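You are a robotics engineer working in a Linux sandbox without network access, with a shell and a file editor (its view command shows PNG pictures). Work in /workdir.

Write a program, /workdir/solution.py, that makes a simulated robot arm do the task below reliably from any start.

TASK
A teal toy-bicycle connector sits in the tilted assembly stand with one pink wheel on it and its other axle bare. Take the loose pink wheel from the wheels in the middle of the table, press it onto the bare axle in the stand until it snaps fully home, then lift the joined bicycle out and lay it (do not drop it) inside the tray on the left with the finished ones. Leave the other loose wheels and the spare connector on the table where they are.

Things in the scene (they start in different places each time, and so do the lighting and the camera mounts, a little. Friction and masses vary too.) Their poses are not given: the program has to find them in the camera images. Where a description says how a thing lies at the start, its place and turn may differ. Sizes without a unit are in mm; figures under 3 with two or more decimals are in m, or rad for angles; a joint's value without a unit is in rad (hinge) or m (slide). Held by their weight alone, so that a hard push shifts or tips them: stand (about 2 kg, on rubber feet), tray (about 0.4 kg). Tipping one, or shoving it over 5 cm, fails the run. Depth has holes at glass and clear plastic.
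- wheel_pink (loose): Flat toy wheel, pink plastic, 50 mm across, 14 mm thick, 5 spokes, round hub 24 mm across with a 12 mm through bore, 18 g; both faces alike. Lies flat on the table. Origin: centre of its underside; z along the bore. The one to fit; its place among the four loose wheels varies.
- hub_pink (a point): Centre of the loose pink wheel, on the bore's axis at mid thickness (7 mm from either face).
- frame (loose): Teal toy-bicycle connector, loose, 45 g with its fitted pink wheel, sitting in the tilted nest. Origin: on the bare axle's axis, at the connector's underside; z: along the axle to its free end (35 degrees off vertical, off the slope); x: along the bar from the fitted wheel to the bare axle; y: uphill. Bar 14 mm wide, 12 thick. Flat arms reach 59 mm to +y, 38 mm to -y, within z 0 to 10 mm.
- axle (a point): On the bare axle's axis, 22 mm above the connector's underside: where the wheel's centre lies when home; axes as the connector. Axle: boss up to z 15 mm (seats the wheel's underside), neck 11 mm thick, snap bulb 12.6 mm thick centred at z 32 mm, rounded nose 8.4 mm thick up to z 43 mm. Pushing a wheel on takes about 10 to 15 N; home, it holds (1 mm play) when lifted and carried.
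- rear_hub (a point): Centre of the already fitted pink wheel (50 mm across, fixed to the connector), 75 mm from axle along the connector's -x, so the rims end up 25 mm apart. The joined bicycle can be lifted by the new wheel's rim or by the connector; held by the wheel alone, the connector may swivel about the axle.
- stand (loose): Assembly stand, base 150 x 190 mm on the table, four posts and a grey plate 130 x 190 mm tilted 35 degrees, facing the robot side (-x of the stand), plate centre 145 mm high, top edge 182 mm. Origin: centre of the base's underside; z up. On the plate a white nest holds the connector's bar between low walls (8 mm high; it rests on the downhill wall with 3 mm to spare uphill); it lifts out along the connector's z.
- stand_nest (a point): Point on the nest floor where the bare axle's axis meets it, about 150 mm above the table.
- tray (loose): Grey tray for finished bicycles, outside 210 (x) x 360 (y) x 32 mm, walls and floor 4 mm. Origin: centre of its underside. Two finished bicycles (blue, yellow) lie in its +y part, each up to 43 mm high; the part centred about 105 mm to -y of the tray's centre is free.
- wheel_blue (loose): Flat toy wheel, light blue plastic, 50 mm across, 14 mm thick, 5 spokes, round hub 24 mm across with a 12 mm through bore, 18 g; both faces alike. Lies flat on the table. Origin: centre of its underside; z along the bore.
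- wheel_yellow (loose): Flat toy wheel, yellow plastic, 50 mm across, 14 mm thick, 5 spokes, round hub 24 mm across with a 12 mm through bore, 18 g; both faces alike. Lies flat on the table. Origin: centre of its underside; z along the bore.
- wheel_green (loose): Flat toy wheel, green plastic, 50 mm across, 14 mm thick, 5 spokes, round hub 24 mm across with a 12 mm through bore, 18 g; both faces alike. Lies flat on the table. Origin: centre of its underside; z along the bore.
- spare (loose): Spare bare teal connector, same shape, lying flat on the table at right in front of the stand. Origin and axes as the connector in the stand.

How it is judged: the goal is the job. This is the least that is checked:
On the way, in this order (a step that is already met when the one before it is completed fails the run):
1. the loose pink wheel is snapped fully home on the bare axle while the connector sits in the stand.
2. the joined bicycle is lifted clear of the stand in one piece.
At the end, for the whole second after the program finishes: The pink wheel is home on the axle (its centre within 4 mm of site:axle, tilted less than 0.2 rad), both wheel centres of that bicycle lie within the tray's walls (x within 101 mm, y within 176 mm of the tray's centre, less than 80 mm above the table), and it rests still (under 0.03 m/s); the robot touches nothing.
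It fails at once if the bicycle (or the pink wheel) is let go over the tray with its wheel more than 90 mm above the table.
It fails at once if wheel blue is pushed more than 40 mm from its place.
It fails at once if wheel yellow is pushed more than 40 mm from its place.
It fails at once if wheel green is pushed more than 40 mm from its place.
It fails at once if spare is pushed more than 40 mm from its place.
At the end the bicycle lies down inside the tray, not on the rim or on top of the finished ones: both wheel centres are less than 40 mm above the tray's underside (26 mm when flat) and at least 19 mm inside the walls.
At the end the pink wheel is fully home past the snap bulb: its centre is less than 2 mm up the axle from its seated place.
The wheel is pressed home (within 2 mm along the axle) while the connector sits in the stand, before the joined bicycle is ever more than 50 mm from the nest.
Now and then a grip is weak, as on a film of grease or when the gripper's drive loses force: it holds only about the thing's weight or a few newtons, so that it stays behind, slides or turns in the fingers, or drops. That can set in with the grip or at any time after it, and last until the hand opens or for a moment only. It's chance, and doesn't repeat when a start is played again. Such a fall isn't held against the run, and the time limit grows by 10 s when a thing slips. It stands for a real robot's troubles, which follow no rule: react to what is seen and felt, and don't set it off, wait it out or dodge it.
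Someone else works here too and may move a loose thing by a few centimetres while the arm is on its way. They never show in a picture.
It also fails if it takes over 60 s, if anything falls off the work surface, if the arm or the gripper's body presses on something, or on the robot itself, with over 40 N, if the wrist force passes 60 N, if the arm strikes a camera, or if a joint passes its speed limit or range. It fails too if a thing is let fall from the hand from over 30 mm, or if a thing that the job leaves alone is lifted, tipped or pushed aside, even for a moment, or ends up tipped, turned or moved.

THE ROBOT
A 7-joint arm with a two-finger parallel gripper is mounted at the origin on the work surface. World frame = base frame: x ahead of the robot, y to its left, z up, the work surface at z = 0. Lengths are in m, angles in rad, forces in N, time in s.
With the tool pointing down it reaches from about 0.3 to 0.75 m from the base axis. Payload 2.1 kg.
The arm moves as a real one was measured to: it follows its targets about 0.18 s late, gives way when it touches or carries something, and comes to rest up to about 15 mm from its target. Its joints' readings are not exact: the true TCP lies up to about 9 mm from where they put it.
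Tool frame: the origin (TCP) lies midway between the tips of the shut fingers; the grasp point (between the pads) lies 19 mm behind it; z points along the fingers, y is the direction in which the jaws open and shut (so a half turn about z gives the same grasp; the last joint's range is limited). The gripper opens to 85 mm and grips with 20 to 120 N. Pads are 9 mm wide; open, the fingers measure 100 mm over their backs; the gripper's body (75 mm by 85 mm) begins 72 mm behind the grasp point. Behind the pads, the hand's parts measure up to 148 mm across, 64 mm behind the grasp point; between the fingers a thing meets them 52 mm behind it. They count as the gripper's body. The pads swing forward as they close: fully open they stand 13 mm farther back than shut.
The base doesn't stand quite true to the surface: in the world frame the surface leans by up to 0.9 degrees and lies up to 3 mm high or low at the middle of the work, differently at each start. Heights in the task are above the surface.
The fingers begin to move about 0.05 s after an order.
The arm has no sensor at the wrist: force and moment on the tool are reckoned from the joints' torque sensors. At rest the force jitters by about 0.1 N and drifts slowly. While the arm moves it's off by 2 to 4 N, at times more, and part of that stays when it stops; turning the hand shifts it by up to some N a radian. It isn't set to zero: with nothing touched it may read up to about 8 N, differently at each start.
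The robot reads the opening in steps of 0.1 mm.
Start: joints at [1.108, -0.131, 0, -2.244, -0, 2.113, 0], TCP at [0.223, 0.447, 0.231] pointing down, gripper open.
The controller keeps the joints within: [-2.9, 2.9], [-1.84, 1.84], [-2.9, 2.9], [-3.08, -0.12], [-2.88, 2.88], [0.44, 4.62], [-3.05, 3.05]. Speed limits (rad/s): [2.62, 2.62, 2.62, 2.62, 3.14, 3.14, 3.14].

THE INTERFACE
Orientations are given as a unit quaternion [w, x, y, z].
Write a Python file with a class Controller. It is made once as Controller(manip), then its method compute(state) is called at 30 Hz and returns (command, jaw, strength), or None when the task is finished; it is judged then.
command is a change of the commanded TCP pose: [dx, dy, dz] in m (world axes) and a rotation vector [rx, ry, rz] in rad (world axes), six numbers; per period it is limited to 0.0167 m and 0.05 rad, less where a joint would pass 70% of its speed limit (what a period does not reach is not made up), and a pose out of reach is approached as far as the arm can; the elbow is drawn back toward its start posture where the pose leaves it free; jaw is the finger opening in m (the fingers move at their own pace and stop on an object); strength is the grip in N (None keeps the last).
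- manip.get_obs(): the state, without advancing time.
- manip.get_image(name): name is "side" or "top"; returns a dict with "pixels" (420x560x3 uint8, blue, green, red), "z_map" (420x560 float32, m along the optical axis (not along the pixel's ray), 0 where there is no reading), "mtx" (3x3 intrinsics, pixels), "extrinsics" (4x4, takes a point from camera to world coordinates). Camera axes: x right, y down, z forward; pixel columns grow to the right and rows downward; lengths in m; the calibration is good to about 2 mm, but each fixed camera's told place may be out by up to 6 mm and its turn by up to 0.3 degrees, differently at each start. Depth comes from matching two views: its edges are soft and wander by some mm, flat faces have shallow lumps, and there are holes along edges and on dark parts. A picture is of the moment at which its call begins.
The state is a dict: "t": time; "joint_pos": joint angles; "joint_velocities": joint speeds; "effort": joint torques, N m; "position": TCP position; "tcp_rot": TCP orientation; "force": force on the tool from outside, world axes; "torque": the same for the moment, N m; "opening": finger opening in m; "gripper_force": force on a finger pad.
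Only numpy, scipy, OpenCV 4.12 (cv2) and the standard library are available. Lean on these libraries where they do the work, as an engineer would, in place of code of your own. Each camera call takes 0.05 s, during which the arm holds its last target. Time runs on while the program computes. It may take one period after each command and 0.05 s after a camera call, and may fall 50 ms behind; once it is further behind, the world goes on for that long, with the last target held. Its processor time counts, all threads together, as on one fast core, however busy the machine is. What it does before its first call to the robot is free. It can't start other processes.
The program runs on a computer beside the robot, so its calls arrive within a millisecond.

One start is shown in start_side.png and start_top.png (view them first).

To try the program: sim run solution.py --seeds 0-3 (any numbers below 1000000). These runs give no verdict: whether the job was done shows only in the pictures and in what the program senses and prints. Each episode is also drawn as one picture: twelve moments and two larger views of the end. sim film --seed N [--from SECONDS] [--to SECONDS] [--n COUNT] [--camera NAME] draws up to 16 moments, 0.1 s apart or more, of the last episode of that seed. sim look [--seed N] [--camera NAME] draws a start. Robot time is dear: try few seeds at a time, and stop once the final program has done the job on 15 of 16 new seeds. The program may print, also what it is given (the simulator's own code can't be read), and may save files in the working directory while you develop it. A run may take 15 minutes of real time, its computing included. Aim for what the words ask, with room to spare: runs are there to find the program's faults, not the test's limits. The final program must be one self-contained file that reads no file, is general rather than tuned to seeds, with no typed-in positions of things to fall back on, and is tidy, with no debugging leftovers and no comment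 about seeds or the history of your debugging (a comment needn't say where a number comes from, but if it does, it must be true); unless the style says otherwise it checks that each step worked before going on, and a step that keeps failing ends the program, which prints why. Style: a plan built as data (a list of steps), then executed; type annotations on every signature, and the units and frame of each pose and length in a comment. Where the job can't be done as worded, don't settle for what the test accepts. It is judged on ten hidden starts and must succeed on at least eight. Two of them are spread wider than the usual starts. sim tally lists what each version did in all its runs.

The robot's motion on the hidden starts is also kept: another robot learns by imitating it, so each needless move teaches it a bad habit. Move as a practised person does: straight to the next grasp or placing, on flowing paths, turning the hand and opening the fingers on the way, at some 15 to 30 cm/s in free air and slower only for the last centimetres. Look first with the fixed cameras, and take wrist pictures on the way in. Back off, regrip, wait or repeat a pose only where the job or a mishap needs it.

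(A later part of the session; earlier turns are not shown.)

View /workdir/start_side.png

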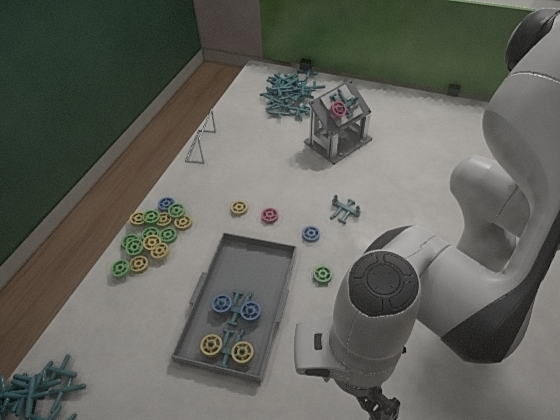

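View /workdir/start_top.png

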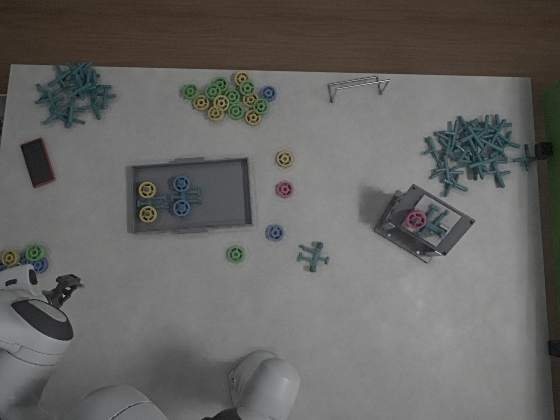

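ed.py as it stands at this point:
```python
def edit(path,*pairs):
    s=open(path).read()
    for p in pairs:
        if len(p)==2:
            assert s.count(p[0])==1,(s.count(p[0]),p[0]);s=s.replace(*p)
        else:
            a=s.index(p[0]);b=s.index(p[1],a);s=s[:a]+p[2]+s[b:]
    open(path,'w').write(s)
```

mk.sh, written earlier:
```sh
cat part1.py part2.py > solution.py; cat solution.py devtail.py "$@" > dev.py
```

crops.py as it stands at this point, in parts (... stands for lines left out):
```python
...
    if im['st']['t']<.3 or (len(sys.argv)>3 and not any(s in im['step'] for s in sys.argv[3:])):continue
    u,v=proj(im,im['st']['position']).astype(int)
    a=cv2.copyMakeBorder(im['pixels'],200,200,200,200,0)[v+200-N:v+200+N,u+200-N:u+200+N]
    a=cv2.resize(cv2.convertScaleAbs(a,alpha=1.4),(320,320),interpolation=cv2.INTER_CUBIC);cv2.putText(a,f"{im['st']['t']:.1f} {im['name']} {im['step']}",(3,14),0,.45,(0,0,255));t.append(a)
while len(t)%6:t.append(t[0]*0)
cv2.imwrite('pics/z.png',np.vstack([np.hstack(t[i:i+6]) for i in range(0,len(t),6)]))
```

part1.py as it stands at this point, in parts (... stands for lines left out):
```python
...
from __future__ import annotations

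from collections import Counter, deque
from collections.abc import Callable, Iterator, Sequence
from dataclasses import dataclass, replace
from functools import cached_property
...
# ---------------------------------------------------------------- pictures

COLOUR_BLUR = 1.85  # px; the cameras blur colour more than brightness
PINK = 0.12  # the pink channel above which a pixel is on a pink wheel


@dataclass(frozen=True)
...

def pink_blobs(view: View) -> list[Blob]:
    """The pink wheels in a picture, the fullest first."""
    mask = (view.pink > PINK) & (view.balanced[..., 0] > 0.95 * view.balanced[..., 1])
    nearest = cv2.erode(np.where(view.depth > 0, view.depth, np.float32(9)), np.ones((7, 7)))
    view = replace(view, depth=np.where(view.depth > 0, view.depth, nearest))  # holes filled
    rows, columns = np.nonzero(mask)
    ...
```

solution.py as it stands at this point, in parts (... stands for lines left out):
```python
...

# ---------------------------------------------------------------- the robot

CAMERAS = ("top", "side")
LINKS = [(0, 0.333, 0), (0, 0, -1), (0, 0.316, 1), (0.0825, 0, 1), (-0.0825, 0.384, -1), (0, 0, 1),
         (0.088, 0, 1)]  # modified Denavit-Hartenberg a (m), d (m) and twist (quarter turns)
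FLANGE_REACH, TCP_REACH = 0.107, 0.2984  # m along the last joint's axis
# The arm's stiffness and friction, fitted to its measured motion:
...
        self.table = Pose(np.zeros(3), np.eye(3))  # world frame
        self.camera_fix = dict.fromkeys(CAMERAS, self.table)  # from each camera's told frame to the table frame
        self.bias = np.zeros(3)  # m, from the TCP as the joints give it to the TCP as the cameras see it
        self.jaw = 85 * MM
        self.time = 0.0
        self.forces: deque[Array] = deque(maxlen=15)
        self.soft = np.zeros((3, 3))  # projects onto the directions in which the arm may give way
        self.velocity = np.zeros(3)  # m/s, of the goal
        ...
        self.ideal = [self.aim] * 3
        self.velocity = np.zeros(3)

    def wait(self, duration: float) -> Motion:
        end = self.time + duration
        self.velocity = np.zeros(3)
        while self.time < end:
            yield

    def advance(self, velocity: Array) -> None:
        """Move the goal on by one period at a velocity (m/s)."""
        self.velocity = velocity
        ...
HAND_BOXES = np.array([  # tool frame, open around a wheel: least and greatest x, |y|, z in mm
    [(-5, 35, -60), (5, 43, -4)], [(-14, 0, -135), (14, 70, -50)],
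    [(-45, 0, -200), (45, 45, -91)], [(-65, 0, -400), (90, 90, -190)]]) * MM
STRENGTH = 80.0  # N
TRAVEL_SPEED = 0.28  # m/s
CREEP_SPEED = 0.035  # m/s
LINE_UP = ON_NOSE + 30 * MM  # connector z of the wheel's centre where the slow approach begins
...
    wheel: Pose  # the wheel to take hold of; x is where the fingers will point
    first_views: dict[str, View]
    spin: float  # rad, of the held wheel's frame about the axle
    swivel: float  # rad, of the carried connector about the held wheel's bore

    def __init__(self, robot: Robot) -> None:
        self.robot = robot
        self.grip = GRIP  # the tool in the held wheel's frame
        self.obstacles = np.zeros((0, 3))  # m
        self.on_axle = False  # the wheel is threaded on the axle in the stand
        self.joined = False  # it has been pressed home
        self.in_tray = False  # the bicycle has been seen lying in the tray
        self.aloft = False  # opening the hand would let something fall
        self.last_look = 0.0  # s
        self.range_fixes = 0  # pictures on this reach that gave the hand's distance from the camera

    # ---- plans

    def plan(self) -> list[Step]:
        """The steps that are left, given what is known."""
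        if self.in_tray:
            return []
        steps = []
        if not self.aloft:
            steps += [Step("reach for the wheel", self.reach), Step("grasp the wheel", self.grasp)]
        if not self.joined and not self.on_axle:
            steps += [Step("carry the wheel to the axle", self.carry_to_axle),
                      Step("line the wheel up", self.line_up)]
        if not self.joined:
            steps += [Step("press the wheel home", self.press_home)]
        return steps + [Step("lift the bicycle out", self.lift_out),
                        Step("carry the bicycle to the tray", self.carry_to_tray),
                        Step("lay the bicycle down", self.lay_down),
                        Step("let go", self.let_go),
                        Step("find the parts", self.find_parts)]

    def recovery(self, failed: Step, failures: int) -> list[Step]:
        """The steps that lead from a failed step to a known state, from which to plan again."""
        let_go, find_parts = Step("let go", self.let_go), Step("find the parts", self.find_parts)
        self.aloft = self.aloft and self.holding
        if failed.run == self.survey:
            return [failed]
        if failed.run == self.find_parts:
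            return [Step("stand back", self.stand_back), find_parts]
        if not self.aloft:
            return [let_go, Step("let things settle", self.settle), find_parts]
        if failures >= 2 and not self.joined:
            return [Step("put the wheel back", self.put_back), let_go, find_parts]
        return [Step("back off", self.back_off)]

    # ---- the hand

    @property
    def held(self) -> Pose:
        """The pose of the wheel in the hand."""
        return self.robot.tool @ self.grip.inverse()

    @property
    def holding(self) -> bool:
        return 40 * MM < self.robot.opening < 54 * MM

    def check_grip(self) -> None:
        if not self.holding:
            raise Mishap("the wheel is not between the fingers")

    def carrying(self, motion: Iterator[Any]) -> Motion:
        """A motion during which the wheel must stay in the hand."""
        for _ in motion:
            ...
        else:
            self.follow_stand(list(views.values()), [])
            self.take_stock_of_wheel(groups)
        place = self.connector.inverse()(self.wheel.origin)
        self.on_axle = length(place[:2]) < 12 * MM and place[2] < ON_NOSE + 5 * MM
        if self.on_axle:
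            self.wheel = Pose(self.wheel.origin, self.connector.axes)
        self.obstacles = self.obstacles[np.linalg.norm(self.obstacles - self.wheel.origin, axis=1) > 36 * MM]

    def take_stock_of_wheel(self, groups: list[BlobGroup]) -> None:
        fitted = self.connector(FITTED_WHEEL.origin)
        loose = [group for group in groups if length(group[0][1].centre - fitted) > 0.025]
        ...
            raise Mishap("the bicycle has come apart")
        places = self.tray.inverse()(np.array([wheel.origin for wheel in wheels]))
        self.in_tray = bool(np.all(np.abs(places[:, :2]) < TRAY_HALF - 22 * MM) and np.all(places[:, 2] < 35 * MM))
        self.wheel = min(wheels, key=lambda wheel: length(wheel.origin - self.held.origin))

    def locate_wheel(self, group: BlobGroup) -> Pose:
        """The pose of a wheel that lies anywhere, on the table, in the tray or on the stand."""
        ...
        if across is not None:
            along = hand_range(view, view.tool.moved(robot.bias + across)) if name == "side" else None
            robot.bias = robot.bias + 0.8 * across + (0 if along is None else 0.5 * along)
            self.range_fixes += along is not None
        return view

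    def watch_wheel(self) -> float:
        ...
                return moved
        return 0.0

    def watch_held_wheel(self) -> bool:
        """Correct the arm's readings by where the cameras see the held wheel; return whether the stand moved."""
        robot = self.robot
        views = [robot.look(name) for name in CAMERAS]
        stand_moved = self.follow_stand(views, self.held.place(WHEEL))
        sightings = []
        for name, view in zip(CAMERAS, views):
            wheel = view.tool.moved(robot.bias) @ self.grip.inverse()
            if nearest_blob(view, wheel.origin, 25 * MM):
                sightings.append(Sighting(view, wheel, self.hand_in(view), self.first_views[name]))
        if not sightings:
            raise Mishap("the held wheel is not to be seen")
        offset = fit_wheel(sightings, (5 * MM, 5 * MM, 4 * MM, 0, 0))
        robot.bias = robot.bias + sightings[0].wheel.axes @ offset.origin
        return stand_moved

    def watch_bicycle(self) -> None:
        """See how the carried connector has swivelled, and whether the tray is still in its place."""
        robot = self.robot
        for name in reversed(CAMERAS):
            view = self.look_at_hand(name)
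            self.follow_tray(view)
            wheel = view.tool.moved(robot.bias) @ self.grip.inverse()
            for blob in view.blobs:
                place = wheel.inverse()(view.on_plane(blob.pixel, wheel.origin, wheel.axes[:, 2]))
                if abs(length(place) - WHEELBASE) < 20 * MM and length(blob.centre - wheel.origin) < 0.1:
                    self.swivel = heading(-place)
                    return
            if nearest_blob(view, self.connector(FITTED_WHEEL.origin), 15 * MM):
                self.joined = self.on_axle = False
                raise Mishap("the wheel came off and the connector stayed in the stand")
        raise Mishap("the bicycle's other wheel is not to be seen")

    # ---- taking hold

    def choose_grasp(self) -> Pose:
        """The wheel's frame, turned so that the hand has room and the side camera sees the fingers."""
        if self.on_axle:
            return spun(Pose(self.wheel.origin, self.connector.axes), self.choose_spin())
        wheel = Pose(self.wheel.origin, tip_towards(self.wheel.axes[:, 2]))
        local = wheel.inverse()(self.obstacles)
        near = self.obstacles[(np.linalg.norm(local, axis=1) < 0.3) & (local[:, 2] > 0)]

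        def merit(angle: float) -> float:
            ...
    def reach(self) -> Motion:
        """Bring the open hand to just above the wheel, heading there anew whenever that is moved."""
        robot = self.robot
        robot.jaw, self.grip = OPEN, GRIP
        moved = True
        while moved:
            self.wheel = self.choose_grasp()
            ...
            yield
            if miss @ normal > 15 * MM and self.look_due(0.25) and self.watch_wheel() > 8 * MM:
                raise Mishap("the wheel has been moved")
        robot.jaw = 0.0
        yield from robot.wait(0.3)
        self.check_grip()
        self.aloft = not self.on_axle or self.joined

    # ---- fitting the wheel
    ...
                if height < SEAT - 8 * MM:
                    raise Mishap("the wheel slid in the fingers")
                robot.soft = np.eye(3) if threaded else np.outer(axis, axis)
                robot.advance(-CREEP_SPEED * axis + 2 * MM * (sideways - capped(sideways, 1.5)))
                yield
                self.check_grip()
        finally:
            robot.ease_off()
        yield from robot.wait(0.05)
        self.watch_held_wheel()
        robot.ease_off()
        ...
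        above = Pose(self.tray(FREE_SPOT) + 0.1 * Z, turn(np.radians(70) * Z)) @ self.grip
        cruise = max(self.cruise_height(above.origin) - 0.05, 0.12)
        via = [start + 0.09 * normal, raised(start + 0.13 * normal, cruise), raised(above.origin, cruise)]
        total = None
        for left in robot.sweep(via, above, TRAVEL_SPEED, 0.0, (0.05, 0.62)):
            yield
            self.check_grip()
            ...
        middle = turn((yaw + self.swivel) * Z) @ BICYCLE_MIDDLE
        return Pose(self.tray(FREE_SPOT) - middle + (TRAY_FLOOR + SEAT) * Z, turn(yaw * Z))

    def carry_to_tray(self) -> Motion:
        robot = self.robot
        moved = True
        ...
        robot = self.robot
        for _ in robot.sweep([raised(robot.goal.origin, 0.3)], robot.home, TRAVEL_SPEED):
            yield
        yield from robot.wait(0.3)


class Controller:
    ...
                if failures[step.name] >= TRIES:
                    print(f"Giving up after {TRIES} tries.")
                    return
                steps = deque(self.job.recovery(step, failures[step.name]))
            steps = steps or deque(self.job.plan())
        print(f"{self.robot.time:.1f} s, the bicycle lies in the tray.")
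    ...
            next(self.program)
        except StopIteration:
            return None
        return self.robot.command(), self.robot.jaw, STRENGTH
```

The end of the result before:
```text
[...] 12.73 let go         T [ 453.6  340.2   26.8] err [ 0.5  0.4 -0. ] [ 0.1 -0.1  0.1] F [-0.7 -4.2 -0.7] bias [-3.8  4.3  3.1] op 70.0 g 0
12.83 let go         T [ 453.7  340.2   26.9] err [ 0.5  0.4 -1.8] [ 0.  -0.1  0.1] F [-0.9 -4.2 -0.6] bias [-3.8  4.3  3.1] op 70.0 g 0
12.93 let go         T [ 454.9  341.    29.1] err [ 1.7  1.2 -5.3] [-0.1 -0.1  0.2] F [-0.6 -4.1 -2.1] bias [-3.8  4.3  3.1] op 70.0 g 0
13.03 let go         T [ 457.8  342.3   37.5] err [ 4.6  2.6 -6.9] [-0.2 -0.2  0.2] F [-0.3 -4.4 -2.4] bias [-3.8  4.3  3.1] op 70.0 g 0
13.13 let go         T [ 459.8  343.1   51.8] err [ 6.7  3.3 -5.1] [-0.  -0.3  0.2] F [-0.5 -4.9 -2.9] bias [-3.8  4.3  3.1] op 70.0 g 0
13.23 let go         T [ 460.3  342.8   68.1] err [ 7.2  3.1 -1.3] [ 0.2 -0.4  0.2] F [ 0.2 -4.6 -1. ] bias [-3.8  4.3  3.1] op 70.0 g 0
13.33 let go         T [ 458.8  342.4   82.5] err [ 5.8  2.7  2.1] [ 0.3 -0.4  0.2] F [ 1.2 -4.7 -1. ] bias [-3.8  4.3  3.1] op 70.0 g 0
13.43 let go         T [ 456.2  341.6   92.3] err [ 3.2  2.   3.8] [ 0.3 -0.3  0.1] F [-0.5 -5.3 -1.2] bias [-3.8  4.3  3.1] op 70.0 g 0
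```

```bash
cd /workdir && export OPENBLAS_NUM_THREADS=1 && cat u.py && cat > t9.py <<'E'
import sys,time
from solution import *
from u import *
from solution import *
np.set_printoptions(precision=1,suppress=True,linewidth=200)
for k in sys.argv[1:]:
    log,shots=rd(k)
    for im in shots:
        if not any(s in im['step'] for s in ('lift','carry the bi','find')):continue
        v=mkview(im,log);w=v.tool.moved(im['bias'])@GRIP.inverse()
        t=find_tray(v);T=Pose(*log[-1]['tray'])
        print(k,f"{im['st']['t']:.1f}",im['name'],im['step'],[(w.inverse()(b.centre)*1e3,round(b.share,2)) for b in v.blobs],'tray',None if t is None else (t(FREE_SPOT)-T(FREE_SPOT))*1e3)
E
python3 t9.py 3 4 5
```

```text
import pickle,numpy as np,cv2
def load(k): return pickle.load(open(f'/workdir/data/cap{k}.pkl','rb'))
def cloud(im):
    z=im['z_map'];K=im['mtx'];T=im['extrinsics']
    v,u=np.mgrid[:420,:560]
    P=np.stack([(u-K[0,2])/K[0,0]*z,(v-K[1,2])/K[1,1]*z,z],-1)
    return P@T[:3,:3].T+T[:3,3]
def proj(im,p):
    K=im['mtx'];T=im['extrinsics'];c=(np.asarray(p)-T[:3,3])@T[:3,:3]
    return c[...,:2]/c[...,2:]*K[0,0]+K[:2,2]
import glob,os
def rd(k):
    if os.path.exists(f'/workdir/logs/{k}.pkl'):return pickle.load(open(f'/workdir/logs/{k}.pkl','rb'))
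    f=open(f'/workdir/logs/{k}/log.pkl','rb');log=[]
    try:
        while 1:log.append(pickle.load(f))
    except Exception:pass
    return log,[pickle.load(open(p,'rb')) for p in sorted(glob.glob(f'/workdir/logs/{k}/s*.pkl'))]
def mkview(im,log):
    from solution import View,Pose,Rotation
    T=im['extrinsics'];st=im['st'];tb=Pose(*log[-1]['table'])
    return View(im['pixels'],im['z_map'],im['mtx'],Pose(*im['fix'][im['name']])@Pose(T[:3,3],T[:3,:3]),tb.inverse()@Pose(st['position'],Rotation.from_quat(st['tcp_rot'],scalar_first=True).as_matrix()),st['opening'])
3 10.7 side lift the bicycle out [(array([-2.4, -4.9, -5.8]), np.float64(1.05)), (array([-42.6,  61.8,  -8.4]), np.float64(1.05))] tray [-0.9 -8.6  0. ]
3 11.9 side carry the bicycle to the tray [(array([ 0.1, -2.2, -8.1]), np.float64(1.11)), (array([-41.6,  65.5,  -7.2]), np.float64(1.21))] tray None
3 13.9 top find the parts [] tray None
3 13.9 side find the parts [(array([  0.7,   3.9, -69.9]), np.float64(1.16)), (array([-44.4,  66.6, -72.5]), np.float64(1.21))] tray None
4 10.3 side lift the bicycle out [(array([-3.1, -0.1, -2.8]), np.float64(0.99)), (array([-27.7,  72.6,  -9.4]), np.float64(1.03))] tray [-3.9 -5.8  0. ]
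4 11.6 side carry the bicycle to the tray [(array([-2.3,  0.3, -4.6]), np.float64(1.21)), (array([-28.2,  73.4, -11.9]), np.float64(1.21))] tray None
4 13.5 top find the parts [] tray None
4 13.5 side find the parts [(array([ -1.7,  -0.7, -71.8]), np.float64(1.21)), (array([-27.4,  72.3, -72.1]), np.float64(1.25))] tray None
5 10.4 side lift the bicycle out [(array([5. , 2.8, 3. ]), np.float64(0.53)), (array([-72.1,  34.4,  -8. ]), np.float64(0.46))] tray [-3.  -0.2  0. ]
5 11.5 side carry the bicycle to the tray [(array([-1.7, -3.1, -5.9]), np.float64(0.85)), (array([-79.2,  36.9, -10.2]), np.float64(0.54))] tray None
5 13.4 top find the parts [] tray None
5 13.4 side find the parts [(array([  1.4,  -0.6, -71.2]), np.float64(1.0)), (array([-73. ,  31.1, -68.7]), np.float64(0.88))] tray None
```

```bash
cd /workdir && export OPENBLAS_NUM_THREADS=1 && cat > t10.py <<'E'
import sys
from u import *
from solution import *
rows=[]
for k in sys.argv[1:]:
    log,shots=rd(k)
    for im in shots:
        if im['st']['t']<1:continue
        v=mkview(im,log);u,w=v.project(v.tool.origin).astype(int);N=50
        pad=lambda a:cv2.resize(cv2.copyMakeBorder(a,200,200,200,200,0)[w+200-N:w+200+N,u+200-N:u+200+N],(200,200),interpolation=cv2.INTER_NEAREST)
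        a=pad(cv2.convertScaleAbs(v.pixels,alpha=1.4));b=cv2.applyColorMap(pad(np.uint8(np.clip(v.pink/0.4,0,1)*255)),cv2.COLORMAP_JET)
        cv2.putText(b,' '.join(f'{x.share:.2f}' for x in v.blobs),(3,14),0,.45,(255,255,255));cv2.putText(a,f"{im['st']['t']:.1f} {im['name']}",(3,14),0,.45,(0,0,255))
        rows.append(np.vstack([a,b]))
while len(rows)%8:rows.append(rows[0]*0)
cv2.imwrite('pics/z.png',np.vstack([np.hstack(rows[i:i+8]) for i in range(0,len(rows),8)]))
E
python3 t10.py 5 4
```

View /workdir/pics/z.png

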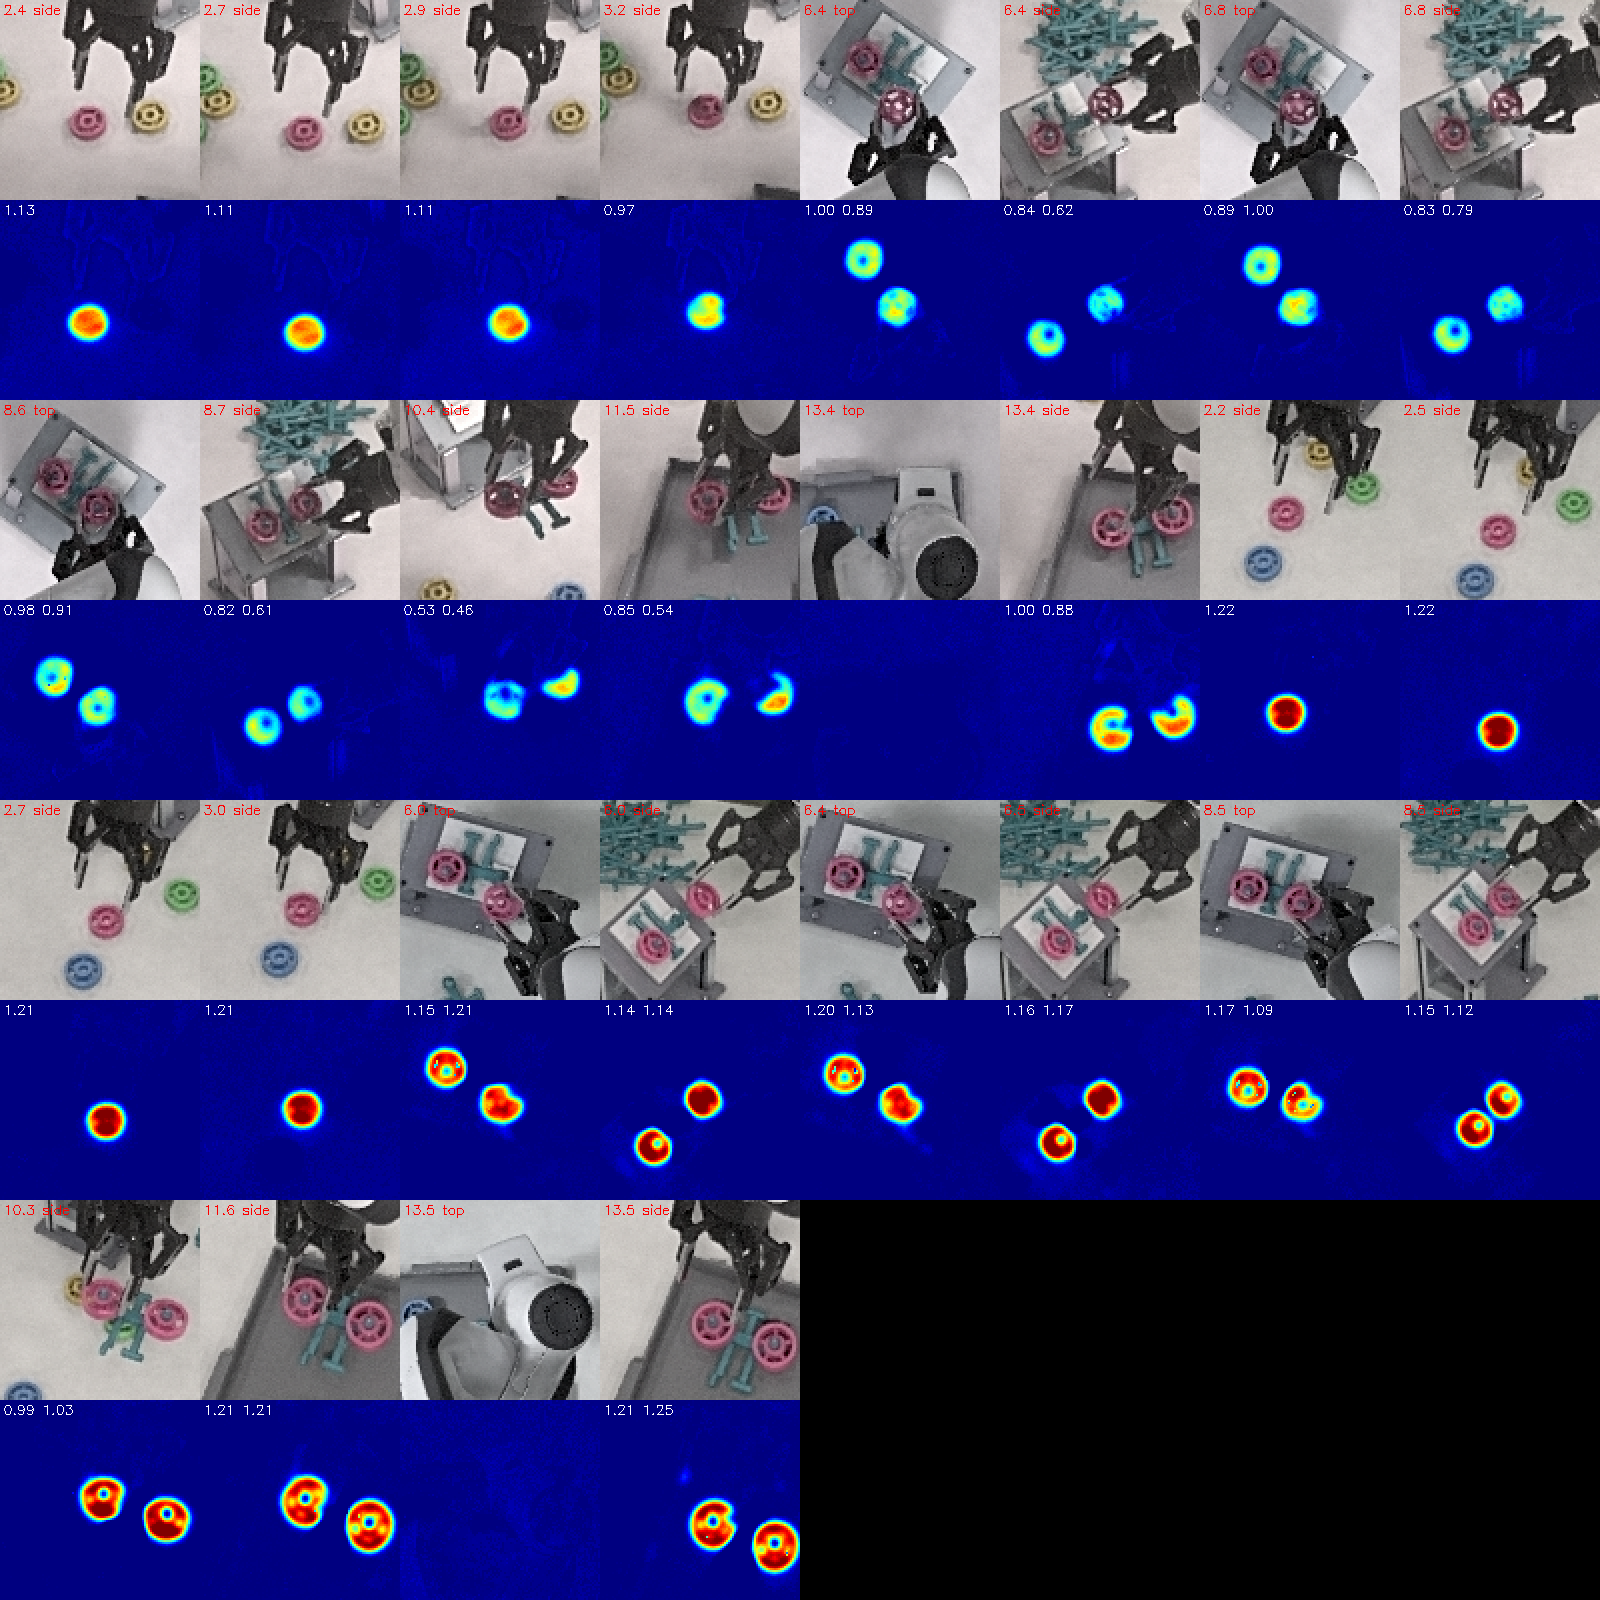

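```bash
cd /workdir && export OPENBLAS_NUM_THREADS=1 && cat t8.py | head -30; python3 - <<'E'
from ed import edit
edit('part1.py',("PINK = 0.12  # the pink channel above which a pixel is on a pink wheel\n",""),
("    mask = (view.pink > PINK) & (view.balanced[..., 0] > 0.95 * view.balanced[..., 1])\n",
"""    pink = view.pink * (view.balanced[..., 0] > 0.95 * view.balanced[..., 1])  # without brown and orange
    strongest = cv2.blur(pink, (9, 9)).max()  # depends on the lighting
    mask = pink > np.clip(0.3 * strongest, 0.06, 0.13)
"""))
E
sh mk.sh; cat > t11.py <<'E'
import sys
from u import *
from solution import *
np.set_printoptions(precision=2,suppress=True,linewidth=200)
def s(v):
    p=v.pink*(v.balanced[...,0]>.95*v.balanced[...,1]);return f"{cv2.blur(p,(9,9)).max():.2f}:"+','.join(f'{b.share:.2f}' for b in v.blobs)
for k in range(12):
    d=load(k);out=[]
    ims=[x for x in (d.values() if isinstance(d,dict) else d) if isinstance(x,dict) and 'pixels' in x]
    for im in ims[:4]:
        T=im['extrinsics'];out.append(s(View(im['pixels'],im['z_map'],im['mtx'],Pose(T[:3,3],T[:3,:3]),None,0)))
    print(k,out)
for k in sys.argv[1:]:
    log,shots=rd(k);print(k,[im['name'][0]+s(mkview(im,log)) for im in shots[2:]])
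E
python3 t11.py 2 3 4 5
```

```text
from solution import *
from u import load
import types
class M:
    def __init__(s,d):s.d=d
    def get_obs(s):return s.d['state']
    def get_image(s,n):return s.d['imgs'][0][n]
for k in range(12):
    m=M(load(k));r=Robot(m);r.sense(m.get_obs());j=Job(r);list(j.survey());g=j.choose_grasp()
    near=j.obstacles[np.linalg.norm(j.obstacles-g.origin,axis=1)<.3]
    print(k,j.wheel.origin.round(3),round(np.degrees(heading(g.axes[:,0]))),round(clearances(g@GRIP,near).min()*1e3,1),'spin',round(np.degrees(j.choose_spin())),[round(np.degrees(openness(spun(j.connector,j.choose_spin()),v))) for v in j.first_views.values()],find_tray(j.first_views['top']) is not None,find_tray(j.first_views['side']) is not None)
0 []
1 []
2 []
3 []
4 []
5 []
6 []
7 []
8 []
9 []
10 []
11 []
2 ['t0.31:1.22,1.39', 's0.40:1.21,0.90', 's0.41:1.18,0.37', 's0.41:1.17', 's0.40:1.20', 's0.40:1.17', 's0.40:1.20,0.56', 't0.40:1.18,1.16', 's0.40:0.94,0.95', 't0.40:1.18,1.16', 's0.40:0.92,0.94', 't0.35:1.19,1.17', 's0.36:1.27,0.74', 's0.40:0.89,1.07', 's0.37:1.07,1.21', 's0.36:1.08,1.18', 's0.39:1.17,0.89', 's0.37:1.17,1.06', 's0.36:0.91,1.17', 's0.37:1.21,1.07', 's0.39:1.17,0.92', 's0.39:1.09,1.18', 's0.37:1.12,1.19', 's0.37:1.15,1.20']
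3 ['t0.34:1.28,1.45', 's0.42:1.15,1.18', 's0.42:1.16,1.17', 's0.42:1.13,1.15', 's0.42:1.14,1.18', 's0.41:1.13,1.15', 's0.41:1.14,1.16', 't0.31:1.26,1.26', 's0.39:1.19,1.14', 't0.30:1.21,1.26', 's0.39:1.18,1.15', 't0.28:1.29,1.31', 's0.32:1.23,1.25', 's0.40:1.04,1.04', 's0.38:1.13,1.23', 't0.08:', 's0.38:1.18,1.24']
4 ['t0.35:1.44,1.25', 's0.43:1.21,1.13', 's0.40:1.22', 's0.41:1.21', 's0.41:1.21', 's0.40:1.21', 't0.35:1.19,1.23', 's0.44:1.11,1.12', 't0.35:1.16,1.24', 's0.43:1.14,1.13', 't0.32:1.27,1.19', 's0.37:1.18,1.15', 's0.41:0.97,1.03', 's0.37:1.21,1.26', 't0.12:', 's0.37:1.27,1.26']
5 ['t0.32:1.26,1.37', 's0.28:1.19,1.18', 's0.31:1.24', 's0.30:1.26', 's0.29:1.27', 's0.24:1.19', 't0.21:1.30,1.15', 's0.19:1.21,0.99', 't0.23:1.24,1.15', 's0.19:1.24,1.06', 't0.20:1.22,1.29', 's0.19:1.23,1.07', 's0.23:0.90,0.64', 's0.26:1.07,0.72', 't0.12:', 's0.28:1.16,1.02']
```

```bash
cd /workdir && export OPENBLAS_NUM_THREADS=1 && python3 - <<'E'
from ed import edit
edit('part2.py',
("        self.jaw = 85 * MM\n","        self.jaw = 85 * MM\n        self.strength = FIRM\n"),
("CAMERAS = (\"top\", \"side\")\n","CAMERAS = (\"top\", \"side\")\nFIRM, GENTLE = 80.0, 20.0  # N, grips\n"),
("STRENGTH = 80.0  # N\n",""),
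("self.robot.jaw, STRENGTH","self.robot.jaw, self.robot.strength"),
("    def advance(self, velocity","""    def halt(self, duration: float) -> Motion:
        \"\"\"Brake, and stand still until this long (s) has passed.\"\"\"
        end = self.time + duration
        while self.time < end:
            self.advance(self.velocity - capped(self.velocity, 3 * self.ACCELERATION * self.dt))
            yield

    def advance(self, velocity"""),
("    def wait(self, duration: float)","    def halt(",""),
("    swivel: float  # rad, of the carried connector about the held wheel's bore\n",
"""    swivel: float  # rad, of the carried connector about the held wheel's bore
    droop: float  # rad, by which the carried bicycle hangs down from the held wheel
    width: float  # m, the jaw opening of the present hold
    resting_place: Pose  # where the loose wheel last lay on the table
    spot: Pose  # where the held wheel is to lie in the tray
"""),
("        self.range_fixes = 0  # pictures on this reach that gave the hand's distance from the camera\n",""),
("            self.range_fixes += along is not None\n",""),
("    def plan(self)","    # ---- the hand",'''    def plan(self) -> list[Step]:
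        """The steps that are left, given what is known."""
        if self.in_tray:
            return []
        steps = []
        if not self.aloft:
            steps += [Step("reach for the wheel", self.reach), Step("grasp the wheel", self.grasp)]
        if not self.joined and not self.on_axle:
            steps += [Step("carry the wheel to the axle", self.carry_to_axle),
                      Step("line the wheel up", self.line_up)]
        if not self.joined:
            steps += [Step("press the wheel home", self.press_home)]
        if self.on_axle or not self.aloft or not self.joined:
            steps += [Step("lift the bicycle out", self.lift_out)]
        return steps + [Step("carry the bicycle to the tray", self.carry_to_tray),
                        Step("lay the bicycle down", self.lay_down),
                        Step("let go", self.let_go),
                        Step("find the parts", self.find_parts)]

    def recovery(self, failed: Step, failures: int) -> list[Step]:
        """The steps that lead from a failed step to a known state, from which to plan again."""
        let_go, find_parts = Step("let go", self.let_go), Step("find the parts", self.find_parts)
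        if failed.run == self.survey:
            return [failed]
        if failed.run == self.find_parts:
            return [Step("stand back", self.stand_back), find_parts]
        if not self.aloft:
            return [let_go, find_parts]
        self.width = self.robot.opening
        if self.width < 2 * MM:  # the hand is empty
            self.aloft = False
            return [Step("let things settle", self.settle), find_parts]
        if self.joined:
            return [Step("look at the bicycle", self.present_bicycle)]
        if failures == 1 and self.by_the_rim:
            return [Step("back off", self.back_off)]
        return [Step("put the wheel back", self.put_back), let_go, find_parts]

'''),
("    @property\n    def holding","    def carrying",'''    @property
    def by_the_rim(self) -> bool:
        """Whether the jaws stand as they do across a wheel; they read a little less than it measures."""
        return 40 * MM < self.robot.opening < 54 * MM

    def check_grip(self) -> None:
        if self.robot.opening < self.width - min(6 * MM, self.width / 2):
            raise Mishap("it slipped from the fingers")

'''),
("        self.on_axle = length(place[:2])","        if self.on_axle:\n            self.wheel = Pose","        self.on_axle = self.threaded(self.wheel)\n"),
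("        place = self.connector.inverse()(self.wheel.origin)\n",""),
("    def take_stock_of_wheel(",'''    def threaded(self, wheel: Pose) -> bool:
        """Whether a wheel is on the axle in the stand."""
        place = self.connector.inverse()(wheel.origin)
        return length(place[:2]) < 12 * MM and SEAT - 12 * MM < place[2] < ON_NOSE + 5 * MM

    def take_stock_of_wheel('''),
("        self.wheel = min(wheels, key=lambda wheel: length(wheel.origin - self.held.origin))\n",
 "        self.wheel = min(wheels, key=lambda wheel: (not self.threaded(wheel), length(wheel.origin - self.tray(FREE_SPOT))))\n"),
("    def watch_held_wheel","    # ---- taking hold",'''    def watch_held_wheel(self) -> bool:
        """Correct the held wheel's place by where the cameras see it; return whether the stand moved."""
        robot = self.robot
        views = {name: robot.look(name) for name in CAMERAS}
        stand_moved = self.follow_stand(list(views.values()), self.held.place(WHEEL))
        for _ in range(3):
            sightings = []
            for name, view in views.items():
                wheel = view.tool.moved(robot.bias) @ self.grip.inverse()
                if nearest_blob(view, wheel.origin, 25 * MM):
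                    sightings.append(Sighting(view, wheel, self.hand_in(view), self.first_views[name]))
            if not sightings:
                raise Mishap("the held wheel is not to be seen")
            offset = fit_wheel(sightings, (5 * MM, 5 * MM, 4 * MM, 0, 0)).origin
            misread = capped(offset, 5 * MM)  # any more is put down to the wheel's place in the fingers
            robot.bias = robot.bias + sightings[0].wheel.axes @ misread
            self.grip = self.grip.moved(misread - offset)
            if length(offset) < 5 * MM:
                break
        return stand_moved

    def watch_bicycle(self) -> None:
        """See how the carried bicycle hangs, and whether the tray is still in its place."""
        robot = self.robot
        for name in reversed(CAMERAS):
            view = self.look_at_hand(name)
            self.follow_tray(view)
            wheel = view.tool.moved(robot.bias) @ self.grip.inverse()
            for blob in view.blobs:
                place = wheel.inverse()(blob.centre)
                if abs(length(place) - WHEELBASE) < 25 * MM:
                    self.droop = np.arctan2(-place[2], length(place[:2])) if place[2] < -28 * MM else 0.0
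                    if not self.droop:  # then its plane places the other wheel better than depth does
                        place = wheel.inverse()(view.on_plane(blob.pixel, wheel.origin, wheel.axes[:, 2]))
                    self.swivel = heading(-place)
                    return
            if nearest_blob(view, self.connector(FITTED_WHEEL.origin), 15 * MM):
                self.joined = False
                raise Mishap("the wheel came off and the connector stayed in the stand")
        raise Mishap("the bicycle's other wheel is not to be seen")

'''),
("        robot.jaw, self.grip = OPEN, GRIP\n","        robot.jaw, robot.strength, self.grip = OPEN, FIRM, GRIP\n"),
("        yield from robot.wait(0.3)\n        self.check_grip()\n        self.aloft",
"""        yield from robot.halt(0.3)
        if not self.by_the_rim:
            raise Mishap("the fingers did not close on the wheel's rim")
        self.width = robot.opening
        self.aloft"""),
("        robot.jaw = 0.0\n","        robot.jaw, robot.velocity = 0.0, np.zeros(3)\n"),
("                robot.advance(-CREEP_SPEED * axis + 2 * MM","                speed = np.interp(height, (SEAT + 3 * MM, SEAT + 12 * MM), (CREEP_SPEED / 2, CREEP_SPEED))\n                robot.advance(-speed * axis + 2 * MM"),
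("robot.wait(0.05)","robot.halt(0.05)"),
("        total = None\n        for left in robot.sweep(via, above, TRAVEL_SPEED, 0.0, (0.05, 0.62)):","        self.on_axle, total = False, None\n        for left in robot.sweep(via, above, TRAVEL_SPEED, 0.0, (0.05, 0.62)):"),
("    def carry_to_tray","class Controller",'''    def hang(self, droop: float) -> Array:
        """From its spot to the held wheel (m), when the bicycle's low end touches down at a droop (rad)."""
        towards_other = -spun(self.spot, self.swivel).axes[:, 0]
        return WHEELBASE * ((1 - np.cos(droop)) * towards_other + np.sin(droop) * Z)

    def carry_to_tray(self) -> Motion:
        robot = self.robot
        changed = True
        while changed:
            self.spot, droop = self.laid_pose(), self.droop
            above = (self.spot @ self.grip).moved(self.hang(droop) + 0.035 * Z)
            via = [raised(above.origin, (above.origin[2] + 0.02 + robot.goal.origin[2]) / 2)]
            yield from self.carrying(robot.sweep(via, above, TRAVEL_SPEED, 2 * CREEP_SPEED))
            if droop:
                return
            self.watch_bicycle()
            middle = spun(self.spot, self.swivel)(BICYCLE_MIDDLE) - self.tray(FREE_SPOT)
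            changed = length(middle[:2]) > 10 * MM or self.droop > 0

    def lower(self, wheel: Pose) -> Generator[None, None, float]:
        """Lower what is held until it touches down; return how far (m) above its expected pose the wheel then is."""
        robot = self.robot
        rest, floor = robot.steady_force, (wheel @ self.grip).origin[2]
        while True:
            height = self.held.origin[2] - wheel.origin[2]
            near = height < 10 * MM
            if (robot.force - rest)[2] > (3.5 if near else 7) or height < -8 * MM:
                robot.ease_off()
                return height
            rest = rest if near else robot.steady_force
            robot.soft = np.outer(Z, Z) * near
            robot.advance(-Z * np.clip(4 * (robot.goal.origin[2] - floor), CREEP_SPEED / 2, 2 * CREEP_SPEED))
            yield
            self.check_grip()

    def lay_down(self) -> Motion:
        """Set the bicycle on the tray's floor; one that hangs down is let turn in the fingers about its low end."""
        robot = self.robot
        if self.droop:
            robot.strength = GENTLE
            tool = self.spot @ self.grip
            via = [tool.origin + self.hang(share * self.droop) for share in (1.0, 0.6, 0.3)]
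            yield from self.carrying(robot.sweep(via, tool.moved(15 * MM * Z), 2 * CREEP_SPEED, CREEP_SPEED))
        height = yield from self.lower(self.spot)
        if height > (12 * MM if self.by_the_rim and not self.droop else 28 * MM):
            raise Mishap("it came down on something")
        self.aloft = False

    def let_go(self) -> Motion:
        """Open the hand and draw it back."""
        robot = self.robot
        robot.jaw, self.aloft = OPEN, False
        while robot.opening < OPEN - 3 * MM:
            yield
        for _ in robot.sweep([], robot.goal.moved(0.07 * self.held.axes[:, 2]), TRAVEL_SPEED / 2):
            yield

    # ---- after a mishap

    def settle(self) -> Motion:
        self.robot.jaw = OPEN
        yield from self.robot.halt(0.5)

    def back_off(self) -> Motion:
        robot = self.robot
        yield from self.carrying(robot.sweep([], robot.goal.moved(0.025 * self.held.axes[:, 2]), TRAVEL_SPEED / 2))

    def present_bicycle(self) -> Motion:
        """Hold the bicycle beside the tray, where the cameras see both."""
        robot = self.robot
        beside = Pose(self.tray(FREE_SPOT + (0, -0.17, 0.22)), turn(np.radians(70) * Z)) @ self.grip
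        via = [raised(robot.goal.origin + 0.06 * self.held.axes[:, 2], self.cruise_height(beside.origin))]
        yield from self.carrying(robot.sweep(via, beside, TRAVEL_SPEED))
        self.watch_bicycle()

    def put_back(self) -> Motion:
        """Lay a wheel that sits badly in the hand where it was found, to take it again."""
        robot = self.robot
        self.wheel = self.resting_place
        wheel = self.choose_grasp()
        above = (wheel @ self.grip).moved(0.04 * Z)
        cruise = self.cruise_height(above.origin)
        via = [robot.goal.origin + 0.08 * self.held.axes[:, 2], raised(above.origin + 0.02 * Z, cruise)]
        yield from self.carrying(robot.sweep(via, above, TRAVEL_SPEED, 2 * CREEP_SPEED))
        yield from self.lower(wheel)

    def stand_back(self) -> Motion:
        """Go to the start pose, where the arm hides nothing."""
        robot = self.robot
        for _ in robot.sweep([raised(robot.goal.origin, 0.3)], robot.home, TRAVEL_SPEED):
            yield


'''),
("                steps = deque(self.job.recovery","                yield from self.robot.halt(0.35)\n                steps = deque(self.job.recovery"),
)
edit('part1.py',("Callable, Iterator","Callable, Generator, Iterator"))
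E
grep -n "holding\|\.wait" part2.py
cat > weak.py <<'E'

# ---- development fault injection: the drive loses force, or the jaws open, at a chosen moment
import json as _js
_Log=Controller
class Controller(_Log):
    def __init__(s,m):
        super().__init__(m);q=_js.load(open('/workdir/faults.json'))
        k=int(s.dir.split('/')[-1])-q['first'];s.fault=q['list'][k%len(q['list'])];print('fault',s.fault)
        s.t0=s.on=None;s.over=False;s.j=None
    def inject(s,state,out):
        f=s.fault;t=state['t']
        if s.over:return out
        if s.t0 is None and f['step'] in s.step.name:s.t0=t
        if s.t0 is None or t<s.t0+f['after']:return out
        if s.on is None:s.on=t;s.j=f['jaw']*1e-3;print(f'inject at {t:.1f}')
        if out[1]>.06 or t>s.on+f['for']:s.over=True;return out
        if 'force' in f:s.j+=np.clip(state['gripper_force']-f['force'],-4,4)*1.5e-5
        return out[0],s.j,out[2]
E
ls logs; cat > faults.json <<'E'
{"first":6,"list":[{"step":"carry the wheel","after":0.0,"jaw":54,"for":0.6},{"step":"press","after":0.0,"jaw":49.5,"force":2,"for":9},{"step":"lift","after":0.0,"jaw":54,"for":0.6}]}
E
sh mk.sh weak.py; python3 t8.py
```

```text
0.pkl
1.pkl
2
3
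4
5
0 [0.429 0.034 0.007] 75 26.2 spin 160 [40, 46] True True
1 [ 0.484 -0.001  0.007] 80 17.8 spin 180 [45, 73] True False
2 [ 0.481 -0.127  0.007] 65 22.3 spin 170 [40, 59] True True
3 [0.435 0.044 0.007] 76 35.1 spin 180 [53, 80] True True
4 [0.645 0.061 0.007] 75 22.4 spin 150 [40, 49] True True
5 [0.524 0.039 0.007] 74 31.6 spin 180 [43, 68] True False
6 [ 0.543 -0.114  0.007] 48 25.5 spin 180 [43, 66] True True
7 [ 0.512 -0.109  0.007] 68 11.5 spin 180 [40, 62] True True
8 [0.422 0.04  0.007] 75 43.6 spin 180 [39, 66] True True
9 [ 0.469 -0.08   0.007] 60 18.7 spin 180 [40, 61] True True
10 [0.492 0.089 0.007] 70 25.1 spin 180 [47, 75] True True
11 [0.443 0.068 0.007] 79 48.7 spin 170 [37, 45] True True
```

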